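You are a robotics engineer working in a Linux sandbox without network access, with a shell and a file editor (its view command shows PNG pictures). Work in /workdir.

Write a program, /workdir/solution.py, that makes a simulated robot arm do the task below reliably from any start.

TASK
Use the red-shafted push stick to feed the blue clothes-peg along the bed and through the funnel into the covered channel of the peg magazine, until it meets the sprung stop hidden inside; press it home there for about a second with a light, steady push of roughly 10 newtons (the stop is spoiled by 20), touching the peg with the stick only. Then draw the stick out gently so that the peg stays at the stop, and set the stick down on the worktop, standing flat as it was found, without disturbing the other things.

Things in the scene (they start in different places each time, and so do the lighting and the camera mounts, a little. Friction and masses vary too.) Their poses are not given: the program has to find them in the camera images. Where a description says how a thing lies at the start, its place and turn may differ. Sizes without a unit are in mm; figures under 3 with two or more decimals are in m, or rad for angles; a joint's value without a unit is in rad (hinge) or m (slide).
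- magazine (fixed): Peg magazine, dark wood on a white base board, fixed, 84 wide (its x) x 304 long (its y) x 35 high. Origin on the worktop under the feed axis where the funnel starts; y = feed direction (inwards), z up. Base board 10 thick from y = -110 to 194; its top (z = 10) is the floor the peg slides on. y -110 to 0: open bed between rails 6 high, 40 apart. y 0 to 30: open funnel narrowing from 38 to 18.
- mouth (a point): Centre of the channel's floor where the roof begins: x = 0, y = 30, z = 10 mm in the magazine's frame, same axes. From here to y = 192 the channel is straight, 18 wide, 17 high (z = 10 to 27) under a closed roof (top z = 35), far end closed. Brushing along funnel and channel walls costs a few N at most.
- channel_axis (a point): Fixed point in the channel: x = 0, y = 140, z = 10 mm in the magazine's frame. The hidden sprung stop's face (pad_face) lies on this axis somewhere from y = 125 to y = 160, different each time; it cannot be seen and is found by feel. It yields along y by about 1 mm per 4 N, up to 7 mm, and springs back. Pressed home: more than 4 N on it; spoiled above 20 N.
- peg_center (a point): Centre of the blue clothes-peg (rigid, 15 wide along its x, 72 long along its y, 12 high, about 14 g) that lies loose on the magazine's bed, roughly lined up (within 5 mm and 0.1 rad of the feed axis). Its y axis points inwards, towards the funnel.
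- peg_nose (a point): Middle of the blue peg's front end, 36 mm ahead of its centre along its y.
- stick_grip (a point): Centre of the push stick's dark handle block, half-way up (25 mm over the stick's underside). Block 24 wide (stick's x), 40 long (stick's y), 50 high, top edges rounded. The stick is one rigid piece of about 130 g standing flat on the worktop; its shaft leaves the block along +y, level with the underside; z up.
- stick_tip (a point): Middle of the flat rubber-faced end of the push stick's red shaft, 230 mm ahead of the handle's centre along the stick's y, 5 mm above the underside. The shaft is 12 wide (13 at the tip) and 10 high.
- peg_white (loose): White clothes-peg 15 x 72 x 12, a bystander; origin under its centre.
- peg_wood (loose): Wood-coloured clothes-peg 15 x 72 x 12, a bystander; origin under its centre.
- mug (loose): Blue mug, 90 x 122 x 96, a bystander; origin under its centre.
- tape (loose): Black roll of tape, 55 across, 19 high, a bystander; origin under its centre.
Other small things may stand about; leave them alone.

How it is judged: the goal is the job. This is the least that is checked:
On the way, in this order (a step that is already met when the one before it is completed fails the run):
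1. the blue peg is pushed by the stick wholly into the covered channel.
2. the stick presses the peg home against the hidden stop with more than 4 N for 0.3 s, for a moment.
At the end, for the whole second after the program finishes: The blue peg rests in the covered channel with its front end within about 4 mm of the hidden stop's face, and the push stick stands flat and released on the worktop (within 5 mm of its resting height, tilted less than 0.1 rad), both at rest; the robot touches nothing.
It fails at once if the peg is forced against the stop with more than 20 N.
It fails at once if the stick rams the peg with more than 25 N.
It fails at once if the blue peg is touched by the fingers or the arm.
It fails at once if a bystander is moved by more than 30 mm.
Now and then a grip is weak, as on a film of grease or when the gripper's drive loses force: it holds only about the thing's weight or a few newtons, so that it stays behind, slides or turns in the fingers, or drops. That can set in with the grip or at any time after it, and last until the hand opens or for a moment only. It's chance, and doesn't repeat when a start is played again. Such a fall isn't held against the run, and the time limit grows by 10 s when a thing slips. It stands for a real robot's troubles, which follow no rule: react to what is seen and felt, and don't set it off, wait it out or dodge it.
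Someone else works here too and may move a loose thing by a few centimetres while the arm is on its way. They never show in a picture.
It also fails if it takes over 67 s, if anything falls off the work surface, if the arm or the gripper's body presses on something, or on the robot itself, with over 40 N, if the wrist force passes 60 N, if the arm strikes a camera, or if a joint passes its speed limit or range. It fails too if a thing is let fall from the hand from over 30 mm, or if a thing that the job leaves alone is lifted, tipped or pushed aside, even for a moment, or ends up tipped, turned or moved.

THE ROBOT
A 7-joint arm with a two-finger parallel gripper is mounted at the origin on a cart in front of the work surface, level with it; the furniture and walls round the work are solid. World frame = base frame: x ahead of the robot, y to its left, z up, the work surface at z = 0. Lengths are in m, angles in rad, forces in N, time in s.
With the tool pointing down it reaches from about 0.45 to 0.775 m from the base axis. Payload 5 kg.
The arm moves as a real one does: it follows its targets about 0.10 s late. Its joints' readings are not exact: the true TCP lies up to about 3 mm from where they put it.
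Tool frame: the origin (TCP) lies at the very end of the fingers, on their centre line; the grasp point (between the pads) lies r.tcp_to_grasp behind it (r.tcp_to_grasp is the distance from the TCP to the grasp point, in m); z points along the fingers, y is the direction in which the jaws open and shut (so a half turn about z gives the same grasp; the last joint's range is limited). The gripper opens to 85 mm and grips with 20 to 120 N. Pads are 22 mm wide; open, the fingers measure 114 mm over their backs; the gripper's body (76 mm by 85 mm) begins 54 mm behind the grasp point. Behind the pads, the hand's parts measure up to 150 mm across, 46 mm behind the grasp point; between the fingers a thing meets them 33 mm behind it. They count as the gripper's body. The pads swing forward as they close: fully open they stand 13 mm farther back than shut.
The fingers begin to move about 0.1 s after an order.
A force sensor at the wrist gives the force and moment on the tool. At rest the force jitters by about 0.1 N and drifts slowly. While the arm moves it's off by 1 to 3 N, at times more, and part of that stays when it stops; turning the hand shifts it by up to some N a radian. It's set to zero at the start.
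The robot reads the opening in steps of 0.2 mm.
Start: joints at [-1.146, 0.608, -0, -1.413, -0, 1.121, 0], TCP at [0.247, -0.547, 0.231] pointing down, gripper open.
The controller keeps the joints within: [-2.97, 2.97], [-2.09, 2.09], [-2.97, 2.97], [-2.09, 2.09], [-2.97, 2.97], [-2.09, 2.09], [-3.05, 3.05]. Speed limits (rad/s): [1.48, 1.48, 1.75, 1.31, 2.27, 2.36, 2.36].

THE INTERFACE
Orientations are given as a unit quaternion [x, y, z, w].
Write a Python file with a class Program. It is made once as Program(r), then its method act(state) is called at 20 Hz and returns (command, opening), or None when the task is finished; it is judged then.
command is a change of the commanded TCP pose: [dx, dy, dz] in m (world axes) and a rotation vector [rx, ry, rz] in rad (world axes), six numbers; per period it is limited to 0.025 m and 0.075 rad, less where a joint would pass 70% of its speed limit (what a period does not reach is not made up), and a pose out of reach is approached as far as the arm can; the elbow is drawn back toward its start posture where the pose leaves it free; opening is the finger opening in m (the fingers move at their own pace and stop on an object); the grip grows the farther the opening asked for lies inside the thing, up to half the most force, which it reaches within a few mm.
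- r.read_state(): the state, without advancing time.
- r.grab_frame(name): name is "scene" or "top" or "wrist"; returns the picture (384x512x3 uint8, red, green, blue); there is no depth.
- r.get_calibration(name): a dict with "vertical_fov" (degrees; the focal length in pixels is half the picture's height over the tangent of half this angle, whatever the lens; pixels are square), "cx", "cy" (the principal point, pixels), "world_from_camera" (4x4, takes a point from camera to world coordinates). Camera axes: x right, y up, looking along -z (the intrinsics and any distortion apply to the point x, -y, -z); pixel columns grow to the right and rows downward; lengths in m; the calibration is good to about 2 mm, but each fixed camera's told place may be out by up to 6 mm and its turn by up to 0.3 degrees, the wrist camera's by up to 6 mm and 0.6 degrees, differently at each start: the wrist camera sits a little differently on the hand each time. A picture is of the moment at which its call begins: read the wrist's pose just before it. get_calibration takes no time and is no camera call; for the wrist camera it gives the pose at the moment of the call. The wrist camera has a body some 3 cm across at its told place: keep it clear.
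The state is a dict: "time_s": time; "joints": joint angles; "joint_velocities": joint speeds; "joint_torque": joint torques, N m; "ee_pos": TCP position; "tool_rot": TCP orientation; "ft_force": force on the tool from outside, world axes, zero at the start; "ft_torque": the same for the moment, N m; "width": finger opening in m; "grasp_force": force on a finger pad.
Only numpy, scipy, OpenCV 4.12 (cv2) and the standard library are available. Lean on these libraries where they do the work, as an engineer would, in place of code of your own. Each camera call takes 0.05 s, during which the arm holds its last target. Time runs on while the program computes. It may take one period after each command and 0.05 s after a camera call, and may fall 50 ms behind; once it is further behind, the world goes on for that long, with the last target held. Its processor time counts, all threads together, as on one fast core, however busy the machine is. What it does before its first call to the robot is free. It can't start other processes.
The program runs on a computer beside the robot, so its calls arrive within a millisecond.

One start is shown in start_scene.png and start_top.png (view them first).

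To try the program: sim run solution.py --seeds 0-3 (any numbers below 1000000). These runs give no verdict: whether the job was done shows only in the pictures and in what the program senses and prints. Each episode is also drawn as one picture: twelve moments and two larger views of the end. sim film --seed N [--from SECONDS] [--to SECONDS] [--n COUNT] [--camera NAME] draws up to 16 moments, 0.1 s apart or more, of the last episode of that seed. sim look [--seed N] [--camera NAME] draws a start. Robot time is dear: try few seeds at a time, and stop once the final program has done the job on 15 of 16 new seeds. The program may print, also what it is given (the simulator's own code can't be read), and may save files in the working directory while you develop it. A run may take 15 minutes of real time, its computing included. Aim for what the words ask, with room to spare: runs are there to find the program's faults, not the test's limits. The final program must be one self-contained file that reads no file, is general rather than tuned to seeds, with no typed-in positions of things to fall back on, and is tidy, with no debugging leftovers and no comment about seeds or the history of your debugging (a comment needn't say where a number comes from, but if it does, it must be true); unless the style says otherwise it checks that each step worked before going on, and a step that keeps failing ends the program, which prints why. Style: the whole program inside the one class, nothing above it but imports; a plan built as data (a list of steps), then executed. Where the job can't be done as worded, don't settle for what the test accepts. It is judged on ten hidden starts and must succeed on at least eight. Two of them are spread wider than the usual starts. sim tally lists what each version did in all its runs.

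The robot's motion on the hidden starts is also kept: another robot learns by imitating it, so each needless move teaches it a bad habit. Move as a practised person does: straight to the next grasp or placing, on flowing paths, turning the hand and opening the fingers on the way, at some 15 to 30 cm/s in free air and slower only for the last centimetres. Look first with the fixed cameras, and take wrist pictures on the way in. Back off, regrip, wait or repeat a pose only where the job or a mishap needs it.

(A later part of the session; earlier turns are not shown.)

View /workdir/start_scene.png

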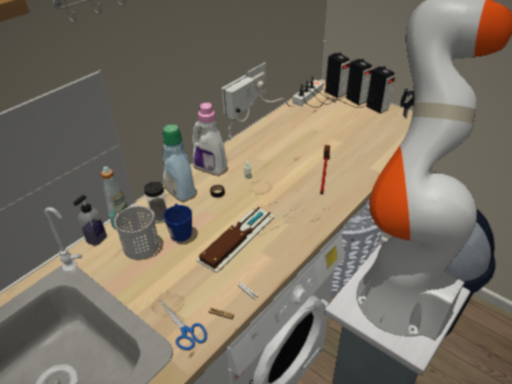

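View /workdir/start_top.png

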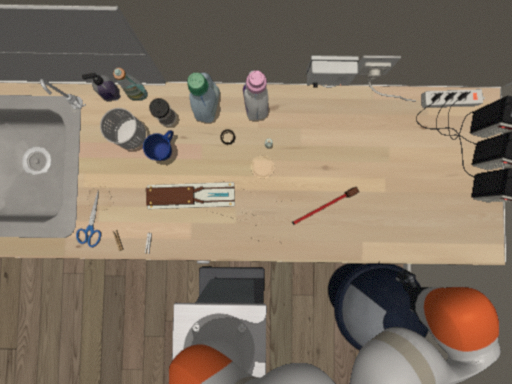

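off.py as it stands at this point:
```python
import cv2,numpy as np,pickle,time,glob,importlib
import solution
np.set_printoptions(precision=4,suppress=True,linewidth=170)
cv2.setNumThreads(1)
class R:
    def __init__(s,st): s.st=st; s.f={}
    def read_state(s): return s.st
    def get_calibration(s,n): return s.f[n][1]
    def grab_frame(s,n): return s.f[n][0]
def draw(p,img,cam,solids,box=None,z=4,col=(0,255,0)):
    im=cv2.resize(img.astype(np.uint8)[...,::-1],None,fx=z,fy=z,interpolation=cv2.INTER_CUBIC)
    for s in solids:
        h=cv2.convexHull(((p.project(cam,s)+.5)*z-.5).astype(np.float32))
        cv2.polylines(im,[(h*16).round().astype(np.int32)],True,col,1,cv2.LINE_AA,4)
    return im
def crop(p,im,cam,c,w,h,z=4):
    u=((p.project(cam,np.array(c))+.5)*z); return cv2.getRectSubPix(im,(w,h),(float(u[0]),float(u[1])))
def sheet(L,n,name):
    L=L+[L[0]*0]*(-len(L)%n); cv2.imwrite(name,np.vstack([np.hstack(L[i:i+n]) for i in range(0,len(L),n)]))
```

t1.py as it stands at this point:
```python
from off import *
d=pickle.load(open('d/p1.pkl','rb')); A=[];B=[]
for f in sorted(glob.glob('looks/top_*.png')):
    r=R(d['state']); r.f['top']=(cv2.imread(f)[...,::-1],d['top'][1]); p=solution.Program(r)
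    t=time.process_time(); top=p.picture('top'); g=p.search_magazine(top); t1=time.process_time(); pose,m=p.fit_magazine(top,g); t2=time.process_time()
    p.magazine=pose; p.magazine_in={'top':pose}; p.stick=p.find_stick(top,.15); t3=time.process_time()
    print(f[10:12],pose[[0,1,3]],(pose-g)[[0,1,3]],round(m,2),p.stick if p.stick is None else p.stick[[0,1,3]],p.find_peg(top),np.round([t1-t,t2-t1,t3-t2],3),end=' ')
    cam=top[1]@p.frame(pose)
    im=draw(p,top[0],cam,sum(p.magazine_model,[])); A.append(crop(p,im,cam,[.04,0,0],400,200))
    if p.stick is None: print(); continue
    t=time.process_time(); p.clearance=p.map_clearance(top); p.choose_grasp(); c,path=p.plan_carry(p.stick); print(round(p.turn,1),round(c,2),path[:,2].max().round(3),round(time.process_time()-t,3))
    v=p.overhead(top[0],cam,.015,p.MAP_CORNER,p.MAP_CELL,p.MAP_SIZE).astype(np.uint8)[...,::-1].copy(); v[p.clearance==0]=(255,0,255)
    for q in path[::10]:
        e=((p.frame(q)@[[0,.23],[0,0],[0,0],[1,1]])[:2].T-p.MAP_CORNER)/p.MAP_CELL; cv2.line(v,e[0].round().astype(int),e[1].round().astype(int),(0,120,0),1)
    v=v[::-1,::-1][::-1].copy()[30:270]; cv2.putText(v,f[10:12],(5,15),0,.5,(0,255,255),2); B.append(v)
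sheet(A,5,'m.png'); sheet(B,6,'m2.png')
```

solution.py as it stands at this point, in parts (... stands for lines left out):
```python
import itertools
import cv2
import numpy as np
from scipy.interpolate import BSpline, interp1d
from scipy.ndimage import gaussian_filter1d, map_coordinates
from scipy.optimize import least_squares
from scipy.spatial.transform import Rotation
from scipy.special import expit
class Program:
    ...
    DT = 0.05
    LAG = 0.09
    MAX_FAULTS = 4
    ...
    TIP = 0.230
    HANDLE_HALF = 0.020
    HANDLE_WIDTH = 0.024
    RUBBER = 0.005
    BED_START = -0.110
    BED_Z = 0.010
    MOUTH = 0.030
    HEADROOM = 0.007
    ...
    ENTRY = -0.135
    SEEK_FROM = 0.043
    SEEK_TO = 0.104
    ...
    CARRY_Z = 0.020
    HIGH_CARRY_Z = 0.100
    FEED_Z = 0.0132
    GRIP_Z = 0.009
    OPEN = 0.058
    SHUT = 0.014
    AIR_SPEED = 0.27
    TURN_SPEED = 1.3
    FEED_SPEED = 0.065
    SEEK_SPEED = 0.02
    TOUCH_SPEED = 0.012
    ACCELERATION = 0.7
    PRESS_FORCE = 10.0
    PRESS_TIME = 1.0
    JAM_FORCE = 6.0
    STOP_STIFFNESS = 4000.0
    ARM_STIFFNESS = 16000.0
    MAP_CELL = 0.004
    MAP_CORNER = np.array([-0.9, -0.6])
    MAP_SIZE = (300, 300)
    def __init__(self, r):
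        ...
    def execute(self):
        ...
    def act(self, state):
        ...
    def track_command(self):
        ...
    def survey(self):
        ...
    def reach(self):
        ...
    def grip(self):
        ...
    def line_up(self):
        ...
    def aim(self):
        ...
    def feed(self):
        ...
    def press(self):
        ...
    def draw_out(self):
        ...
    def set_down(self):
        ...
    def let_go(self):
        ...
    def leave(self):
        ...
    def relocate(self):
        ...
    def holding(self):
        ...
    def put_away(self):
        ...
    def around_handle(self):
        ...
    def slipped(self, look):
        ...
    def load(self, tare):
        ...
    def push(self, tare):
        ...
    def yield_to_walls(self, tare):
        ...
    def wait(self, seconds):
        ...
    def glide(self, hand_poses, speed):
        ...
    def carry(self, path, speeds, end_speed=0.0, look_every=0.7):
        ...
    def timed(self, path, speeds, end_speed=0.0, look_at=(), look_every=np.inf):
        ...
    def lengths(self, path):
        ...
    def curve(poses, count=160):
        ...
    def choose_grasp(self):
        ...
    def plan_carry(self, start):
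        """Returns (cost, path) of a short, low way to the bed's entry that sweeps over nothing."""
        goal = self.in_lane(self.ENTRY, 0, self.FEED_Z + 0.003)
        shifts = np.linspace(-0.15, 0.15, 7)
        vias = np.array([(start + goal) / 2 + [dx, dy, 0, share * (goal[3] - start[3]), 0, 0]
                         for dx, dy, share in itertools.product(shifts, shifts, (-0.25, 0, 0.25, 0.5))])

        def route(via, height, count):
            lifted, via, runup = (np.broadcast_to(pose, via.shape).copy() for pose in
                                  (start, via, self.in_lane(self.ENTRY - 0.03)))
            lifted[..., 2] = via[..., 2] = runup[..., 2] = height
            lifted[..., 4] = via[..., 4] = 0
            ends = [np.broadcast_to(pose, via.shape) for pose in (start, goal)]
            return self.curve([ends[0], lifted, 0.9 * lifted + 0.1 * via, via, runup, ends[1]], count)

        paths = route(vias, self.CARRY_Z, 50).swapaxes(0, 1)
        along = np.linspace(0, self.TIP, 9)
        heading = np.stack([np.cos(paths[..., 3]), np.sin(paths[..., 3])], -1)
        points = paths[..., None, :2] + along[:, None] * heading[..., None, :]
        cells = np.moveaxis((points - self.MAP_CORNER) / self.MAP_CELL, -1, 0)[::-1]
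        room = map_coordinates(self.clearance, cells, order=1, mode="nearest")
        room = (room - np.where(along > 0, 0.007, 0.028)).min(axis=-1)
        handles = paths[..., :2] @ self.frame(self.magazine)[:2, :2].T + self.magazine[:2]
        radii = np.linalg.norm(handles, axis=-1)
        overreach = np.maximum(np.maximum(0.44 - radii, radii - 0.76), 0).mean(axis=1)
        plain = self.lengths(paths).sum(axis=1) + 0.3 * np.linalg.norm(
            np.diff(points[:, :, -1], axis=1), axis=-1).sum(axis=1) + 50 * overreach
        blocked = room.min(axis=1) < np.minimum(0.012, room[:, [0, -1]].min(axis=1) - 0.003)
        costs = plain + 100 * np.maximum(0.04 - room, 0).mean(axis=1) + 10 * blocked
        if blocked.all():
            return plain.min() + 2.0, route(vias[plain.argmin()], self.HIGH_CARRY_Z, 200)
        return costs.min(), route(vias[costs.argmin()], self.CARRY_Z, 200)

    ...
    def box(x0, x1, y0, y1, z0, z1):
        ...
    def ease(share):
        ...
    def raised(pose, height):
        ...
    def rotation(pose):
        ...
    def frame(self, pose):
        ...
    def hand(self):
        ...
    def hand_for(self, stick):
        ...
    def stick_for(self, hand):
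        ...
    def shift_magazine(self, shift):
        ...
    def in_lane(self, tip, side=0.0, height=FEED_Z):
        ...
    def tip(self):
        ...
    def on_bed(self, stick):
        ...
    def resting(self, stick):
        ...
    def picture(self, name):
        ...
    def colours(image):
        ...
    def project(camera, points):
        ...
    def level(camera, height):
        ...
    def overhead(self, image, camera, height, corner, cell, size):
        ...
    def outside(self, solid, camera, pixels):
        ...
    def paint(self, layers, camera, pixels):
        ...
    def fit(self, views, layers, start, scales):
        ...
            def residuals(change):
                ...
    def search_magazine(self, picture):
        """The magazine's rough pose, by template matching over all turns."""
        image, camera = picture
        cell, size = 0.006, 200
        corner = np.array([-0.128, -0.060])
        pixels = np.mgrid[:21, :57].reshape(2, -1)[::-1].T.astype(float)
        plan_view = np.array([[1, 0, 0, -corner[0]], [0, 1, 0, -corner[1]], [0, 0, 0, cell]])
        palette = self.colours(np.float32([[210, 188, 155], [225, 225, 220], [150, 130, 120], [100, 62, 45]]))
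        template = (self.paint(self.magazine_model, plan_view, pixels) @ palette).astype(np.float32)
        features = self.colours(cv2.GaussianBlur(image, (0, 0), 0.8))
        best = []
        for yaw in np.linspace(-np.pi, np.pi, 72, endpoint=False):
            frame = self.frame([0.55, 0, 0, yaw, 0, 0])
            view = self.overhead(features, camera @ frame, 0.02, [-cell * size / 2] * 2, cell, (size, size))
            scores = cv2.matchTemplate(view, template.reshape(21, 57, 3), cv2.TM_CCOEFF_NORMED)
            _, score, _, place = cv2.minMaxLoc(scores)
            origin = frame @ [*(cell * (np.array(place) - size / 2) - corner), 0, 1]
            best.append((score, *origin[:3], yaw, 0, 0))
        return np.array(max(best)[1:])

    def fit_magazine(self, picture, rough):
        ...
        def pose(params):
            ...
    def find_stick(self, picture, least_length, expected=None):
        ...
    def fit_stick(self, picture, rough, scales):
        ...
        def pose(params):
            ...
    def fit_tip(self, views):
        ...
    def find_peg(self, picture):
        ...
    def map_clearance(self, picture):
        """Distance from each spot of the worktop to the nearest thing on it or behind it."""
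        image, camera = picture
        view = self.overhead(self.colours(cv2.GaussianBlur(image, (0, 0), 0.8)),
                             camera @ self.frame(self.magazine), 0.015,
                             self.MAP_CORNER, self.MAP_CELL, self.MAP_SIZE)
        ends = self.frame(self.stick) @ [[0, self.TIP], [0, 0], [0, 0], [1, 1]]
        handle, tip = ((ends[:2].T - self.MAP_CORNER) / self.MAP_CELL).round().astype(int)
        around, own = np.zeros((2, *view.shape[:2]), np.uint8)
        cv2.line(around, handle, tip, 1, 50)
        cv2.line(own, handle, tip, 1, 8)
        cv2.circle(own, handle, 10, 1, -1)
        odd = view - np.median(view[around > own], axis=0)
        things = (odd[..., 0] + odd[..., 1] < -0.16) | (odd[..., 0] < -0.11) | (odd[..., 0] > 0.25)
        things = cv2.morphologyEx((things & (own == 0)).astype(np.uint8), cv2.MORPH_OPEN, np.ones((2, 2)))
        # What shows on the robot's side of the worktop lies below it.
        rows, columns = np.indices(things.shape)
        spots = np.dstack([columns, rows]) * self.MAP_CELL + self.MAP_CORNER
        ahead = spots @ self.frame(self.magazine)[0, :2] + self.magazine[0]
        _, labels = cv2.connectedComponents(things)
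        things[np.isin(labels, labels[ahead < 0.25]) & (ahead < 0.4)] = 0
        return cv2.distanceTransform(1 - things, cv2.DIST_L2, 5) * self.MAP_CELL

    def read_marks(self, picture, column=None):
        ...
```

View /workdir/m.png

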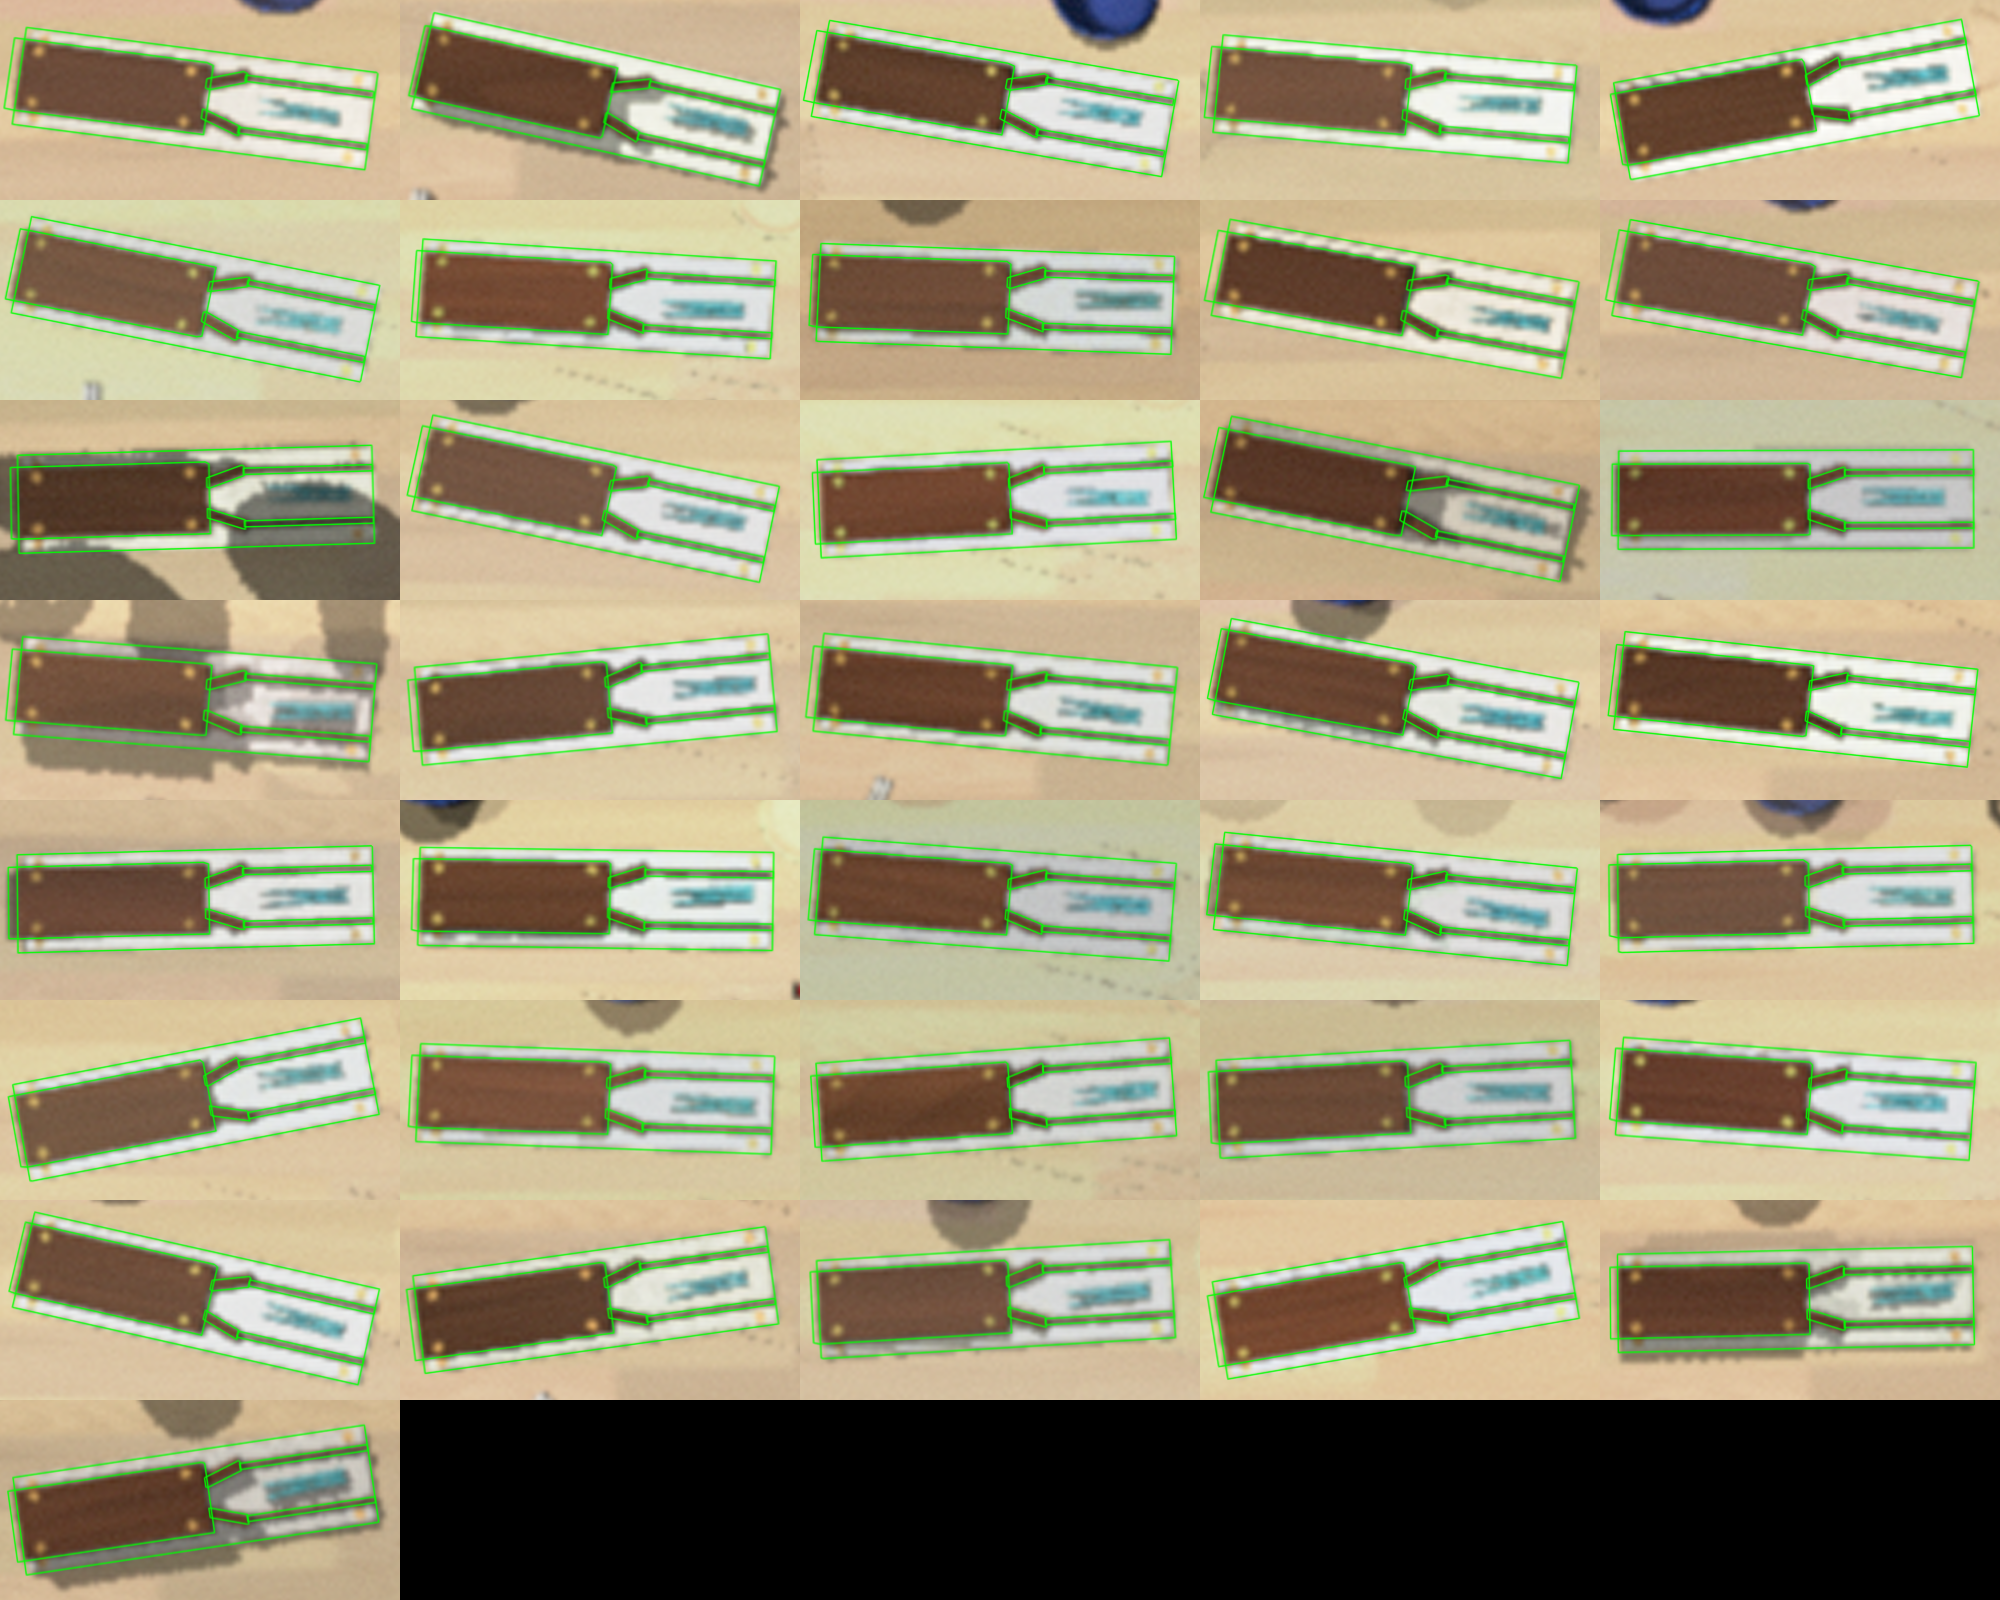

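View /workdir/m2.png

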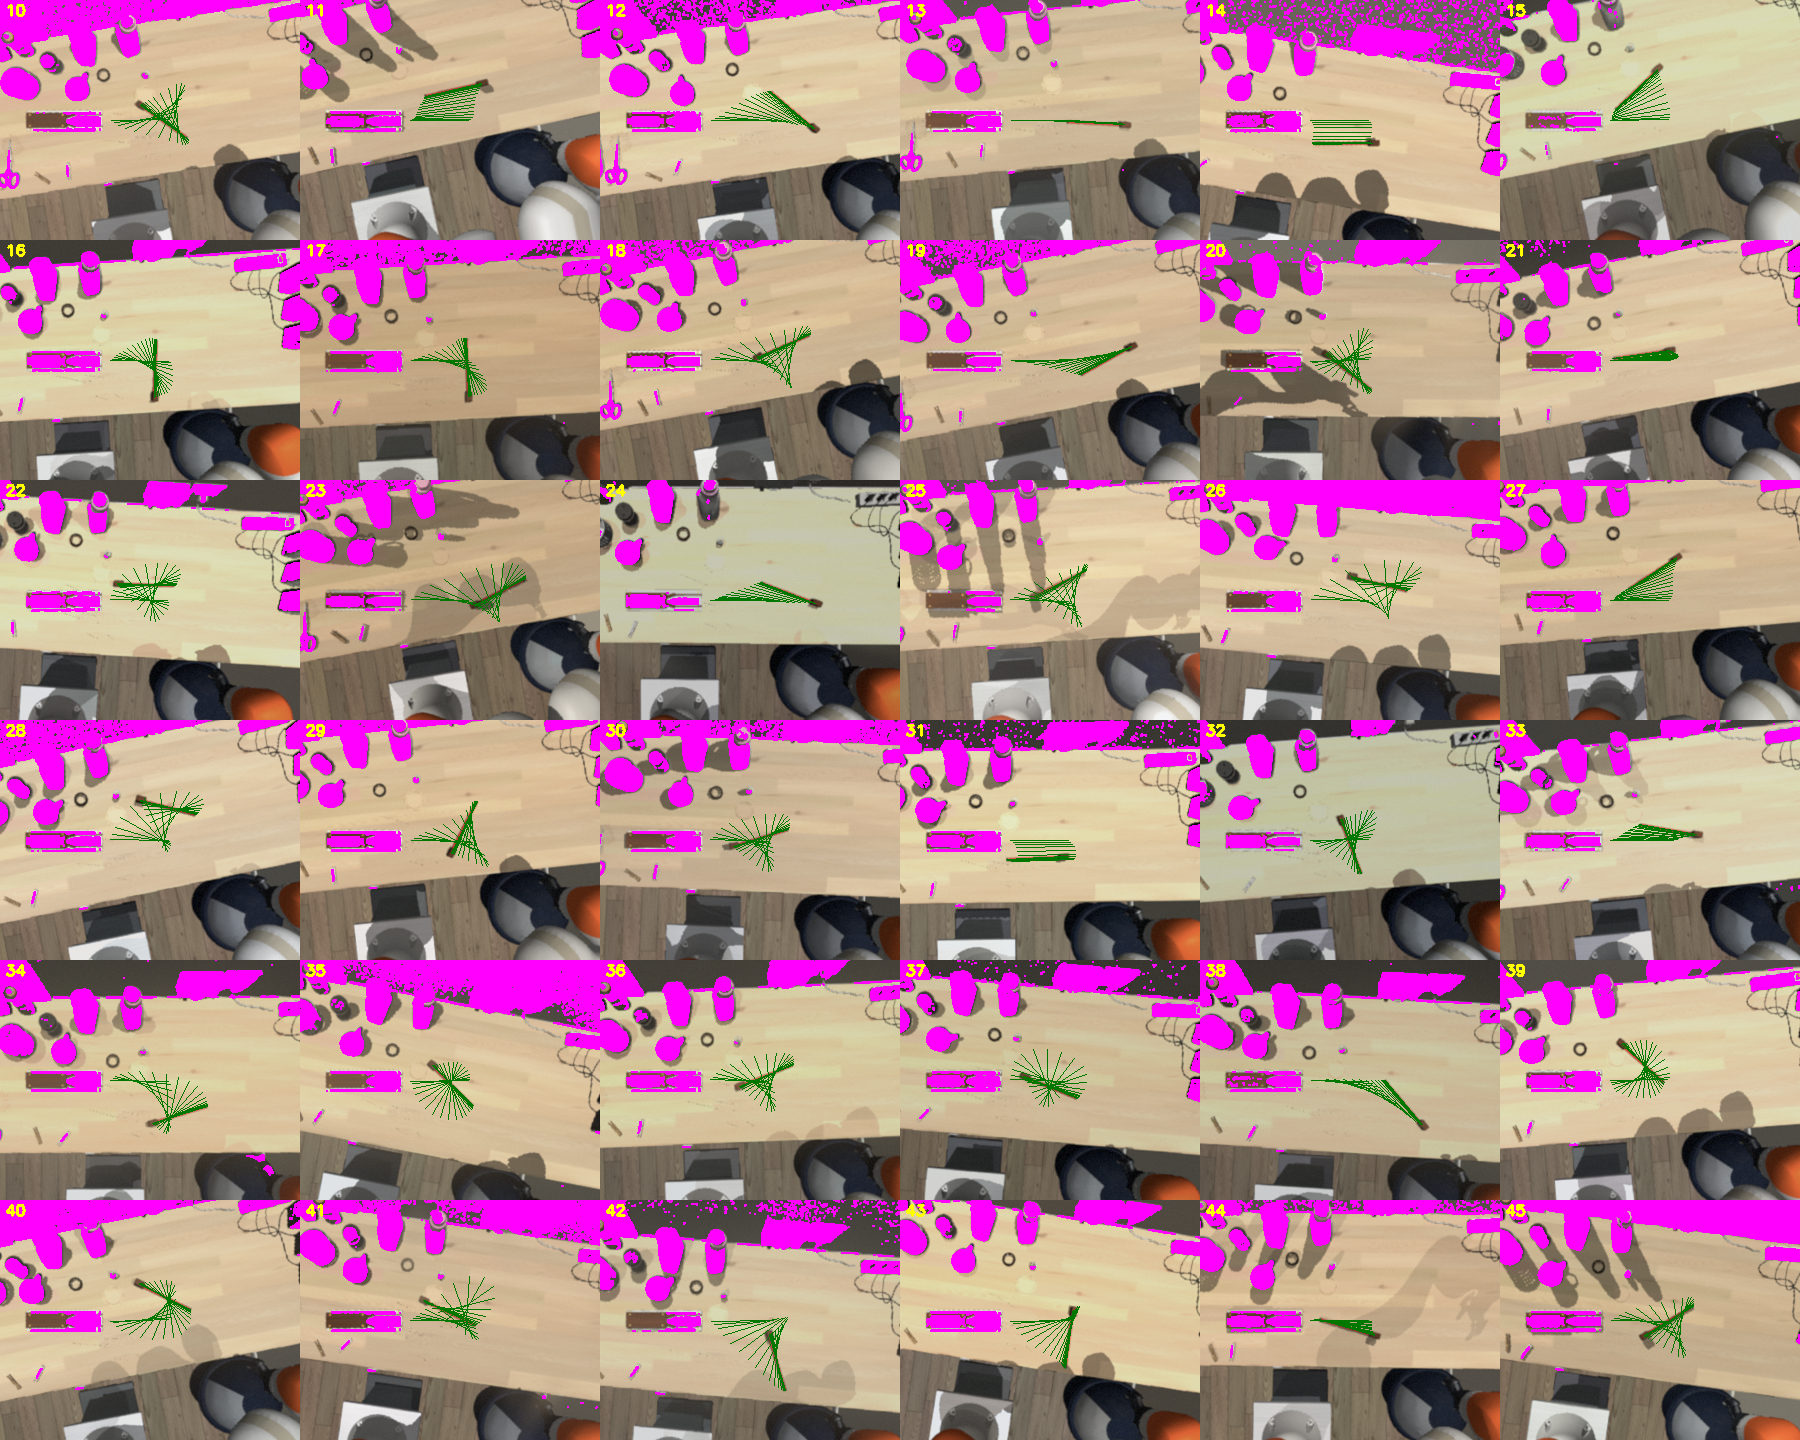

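```bash
cd /workdir; python3 - <<'E'
s=open('solution.py').read()
s=s.replace("""        things = (odd[..., 0] + odd[..., 1] < -0.16) | (odd[..., 0] < -0.11) | (odd[..., 0] > 0.25)
""","""        small_and_dark = cv2.morphologyEx(odd[..., 2], cv2.MORPH_BLACKHAT, np.ones((9, 9))) > 0.04
        things = small_and_dark | (odd[..., 0] + odd[..., 1] < -0.16) | (np.abs(odd[..., 0] - 0.07) > 0.18)
""")
s=s.replace("""        plain = self.lengths(paths).sum(axis=1) + 0.3 * np.linalg.norm(
            np.diff(points[:, :, -1], axis=1), axis=-1).sum(axis=1) + 50 * overreach
""","""        travel = np.linalg.norm(np.diff(points, axis=1), axis=-1).sum(axis=1)
        plain = self.lengths(paths).sum(axis=1) + 0.7 * travel[:, 0] + 0.15 * travel[:, -1] + 50 * overreach
""")
s=s.replace("cell, size = 0.006, 200","cell, size = 0.008, 130").replace("np.mgrid[:21, :57]","np.mgrid[:16, :43]").replace("reshape(21, 57, 3)","reshape(16, 43, 3)").replace("np.pi, 72,","np.pi, 56,")
open('solution.py','w').write(s)
E
cat > t2.py <<'E'
from off import *
A=[]
for k in (0,1):
    log,pics,info=pickle.load(open(f'd/e{k}.pkl','rb'))
    r=R(pics[0][4]); p=solution.Program(r)
    for tag,n,im,c,st in pics[:2]: r.f[n]=(im,c)
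    t=time.process_time(); list(p.survey()); print('survey',time.process_time()-t,p.magazine_in,p.stick)
    p.turn=-info['flip']; marks=None
    for n in ('top','scene'):
        pic=p.picture(n); cam=pic[1]@p.frame(p.magazine_in[n]); A.append(crop(p,draw(p,pic[0],cam,sum(p.magazine_model,[]),z=5),cam,[.04,0,0],512,384,5))
    views={}
    for tag,n,im,c,st in pics[2:]:
        r.st=st; r.f[n]=(im,c); p.command[3]=p.magazine[3]+p.turn; pic=p.picture(n); t=time.process_time()
        if n=='wrist' and tag=='app':
            s=p.find_stick(pic,.03,p.stick); print(tag,s,round(time.process_time()-t,3))
            if s is None:
                t=time.process_time(); s,m=p.fit_stick(pic,p.stick,(16,8,3)); print('  inplace',s,m,time.process_time()-t)
            p.stick=s
            A.append(draw(p,pic[0],pic[1]@p.frame(p.magazine)@p.frame(s),p.handle_model+p.shaft_model,z=1))
        elif n=='wrist':
            m=p.read_marks(pic,marks and marks[2]); marks=marks or m; print(tag,m,round(time.process_time()-t,3))
        elif k==0:
            views[n]=pic,p.stick_for(p.hand())
            if n=='scene':
                o,m=p.fit_tip(views); print('   tip',round(p.tip(),3),o*1e3,round(m,2),round(time.process_time()-t,3),p.find_peg(views['top'][0]))
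                if p.tip()<-.03:
                  for n in views:
                    cam=views[n][0][1]@p.frame(p.magazine_in[n])@p.frame(views[n][1]+np.r_[o,0,0,0]); A.append(crop(p,draw(p,views[n][0][0],cam,p.front_model,z=8),cam,[.2,0,0],512,384,8))
sheet(A,4,'m3.png')
E
OMP_NUM_THREADS=1 python3 t2.py; OMP_NUM_THREADS=1 python3 t1.py | awk '{print}' | cut -c1-200 | tail -36 | awk '{print $1,$(NF-2),$(NF-1),$NF}' | paste - - - -
```

View /workdir/m3.png

View /workdir/m2.png

```text
survey 0.318194651 {'top': array([0.4741, 0.1002, 0.    , 1.353 , 0.    , 0.    ]), 'scene': array([0.4616, 0.0983, 0.    , 1.3421, 0.    , 0.    ])} [-0.4798 -0.1288  0.      0.2177 -0.      0.    ]
app [-0.4862 -0.1305  0.      0.2112 -0.      0.    ] 0.03
app [-0.4857 -0.1309  0.      0.2112 -0.      0.    ] 0.026
app [-0.4857 -0.1312  0.      0.2109 -0.      0.    ] 0.029
app [-0.4859 -0.1317  0.      0.21   -0.      0.    ] 0.037
close (np.float64(239.19866438117026), np.float64(36.15), np.int64(291)) 0.003
lift (np.float64(239.19698798806672), np.float64(36.45), np.int64(291)) 0.001
   tip -0.118 [-6.1087  1.7739  2.3742] 0.96 0.033 0.00024497257769652905
carry (np.float64(239.26560536036268), np.float64(36.38333333333333), np.int64(291)) 0.002
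   tip -0.054 [-5.5482  1.5167  2.7847] 0.95 0.024 0.002362190812720849
feed (np.float64(239.26691599585504), np.float64(36.43333333333333), np.int64(291)) 0.002
   tip -0.004 [-6.4935  1.2469  3.0387] 0.91 0.025 0.0018019559902200492
feed (np.float64(239.3119883070221), np.float64(36.31666666666667), np.int64(291)) 0.001
   tip 0.036 [-6.7898  1.7589  2.0254] 0.9 0.027 None
feed (np.float64(239.36659042337806), np.float64(36.3), np.int64(291)) 0.001
press (np.float64(239.57088237200227), np.float64(36.25), np.int64(291)) 0.001
   tip 0.092 [32.2633 -8.2472  4.1696] 0.0 0.03 None
down (np.float64(239.24852817100611), np.float64(36.28333333333333), np.int64(291)) 0.001
survey 0.3120436310000001 {'top': array([0.5018, 0.0072, 0.    , 1.6058, 0.    , 0.    ]), 'scene': array([0.5087, 0.0087, 0.    , 1.6045, 0.    , 0.    ])} [-0.2843 -0.1268  0.      1.1437 -0.      0.    ]
app [-0.2574 -0.1154  0.      1.1301 -0.      0.    ] 0.026
app [-0.2575 -0.1155  0.      1.1296 -0.      0.    ] 0.029
app [-0.2576 -0.1152  0.      1.1279 -0.      0.    ] 0.031
app None 0.004
  inplace [-0.2551 -0.1107  0.      1.1108 -0.      0.    ] 0.9265275860447139 0.03235269299999999
close (np.float64(270.14172634710854), 0.0, np.int64(312)) 0.002
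lift (np.float64(269.9970014969303), 0.0, np.int64(312)) 0.001
carry (np.float64(269.88237908171476), 0.0, np.int64(312)) 0.001
feed (np.float64(270.017349179584), 0.0, np.int64(312)) 0.001
feed (np.float64(271.5872402608181), 0.0, np.int64(312)) 0.0
feed (np.float64(272.8153066143793), 0.0, np.int64(312)) 0.001
press (np.float64(182.29202490994697), 0.0, np.int64(312)) 0.001
down (np.float64(163.88866245252407), 0.0, np.int64(312)) 0.001
10 0.8 0.02 0.064	11 1.54 0.02 0.042	12 0.46 0.02 0.042	13 0.53 0.02 0.039
14 0.33 0.02 0.039	15 0.49 0.02 0.041	16 0.56 0.02 0.039	17 0.61 0.02 0.04
18 0.81 0.02 0.056	19 0.58 0.02 0.027	20 1.67 0.02 0.041	21 0.27 0.02 0.038
22 0.97 0.02 0.04	23 1.64 0.02 0.04	24 0.41 0.02 0.04	25 0.87 0.02 0.057
26 1.09 0.02 0.039	27 0.43 0.02 0.035	28 1.07 0.02 0.054	29 0.66 0.02 0.032
30 0.94 0.02 0.04	31 0.47 0.02 0.041	32 0.63 0.02 0.032	33 0.31 0.02 0.037
34 0.95 0.02 0.036	35 0.78 0.02 0.041	36 0.93 0.02 0.042	37 1.1 0.02 0.045
38 0.62 0.02 0.03	39 0.84 0.02 0.051	40 0.88 0.02 0.04	41 0.89 0.02 0.046
42 0.61 0.02 0.037	43 0.49 0.02 0.038	44 0.24 0.02 0.035	45 2.73 0.1 0.05
```

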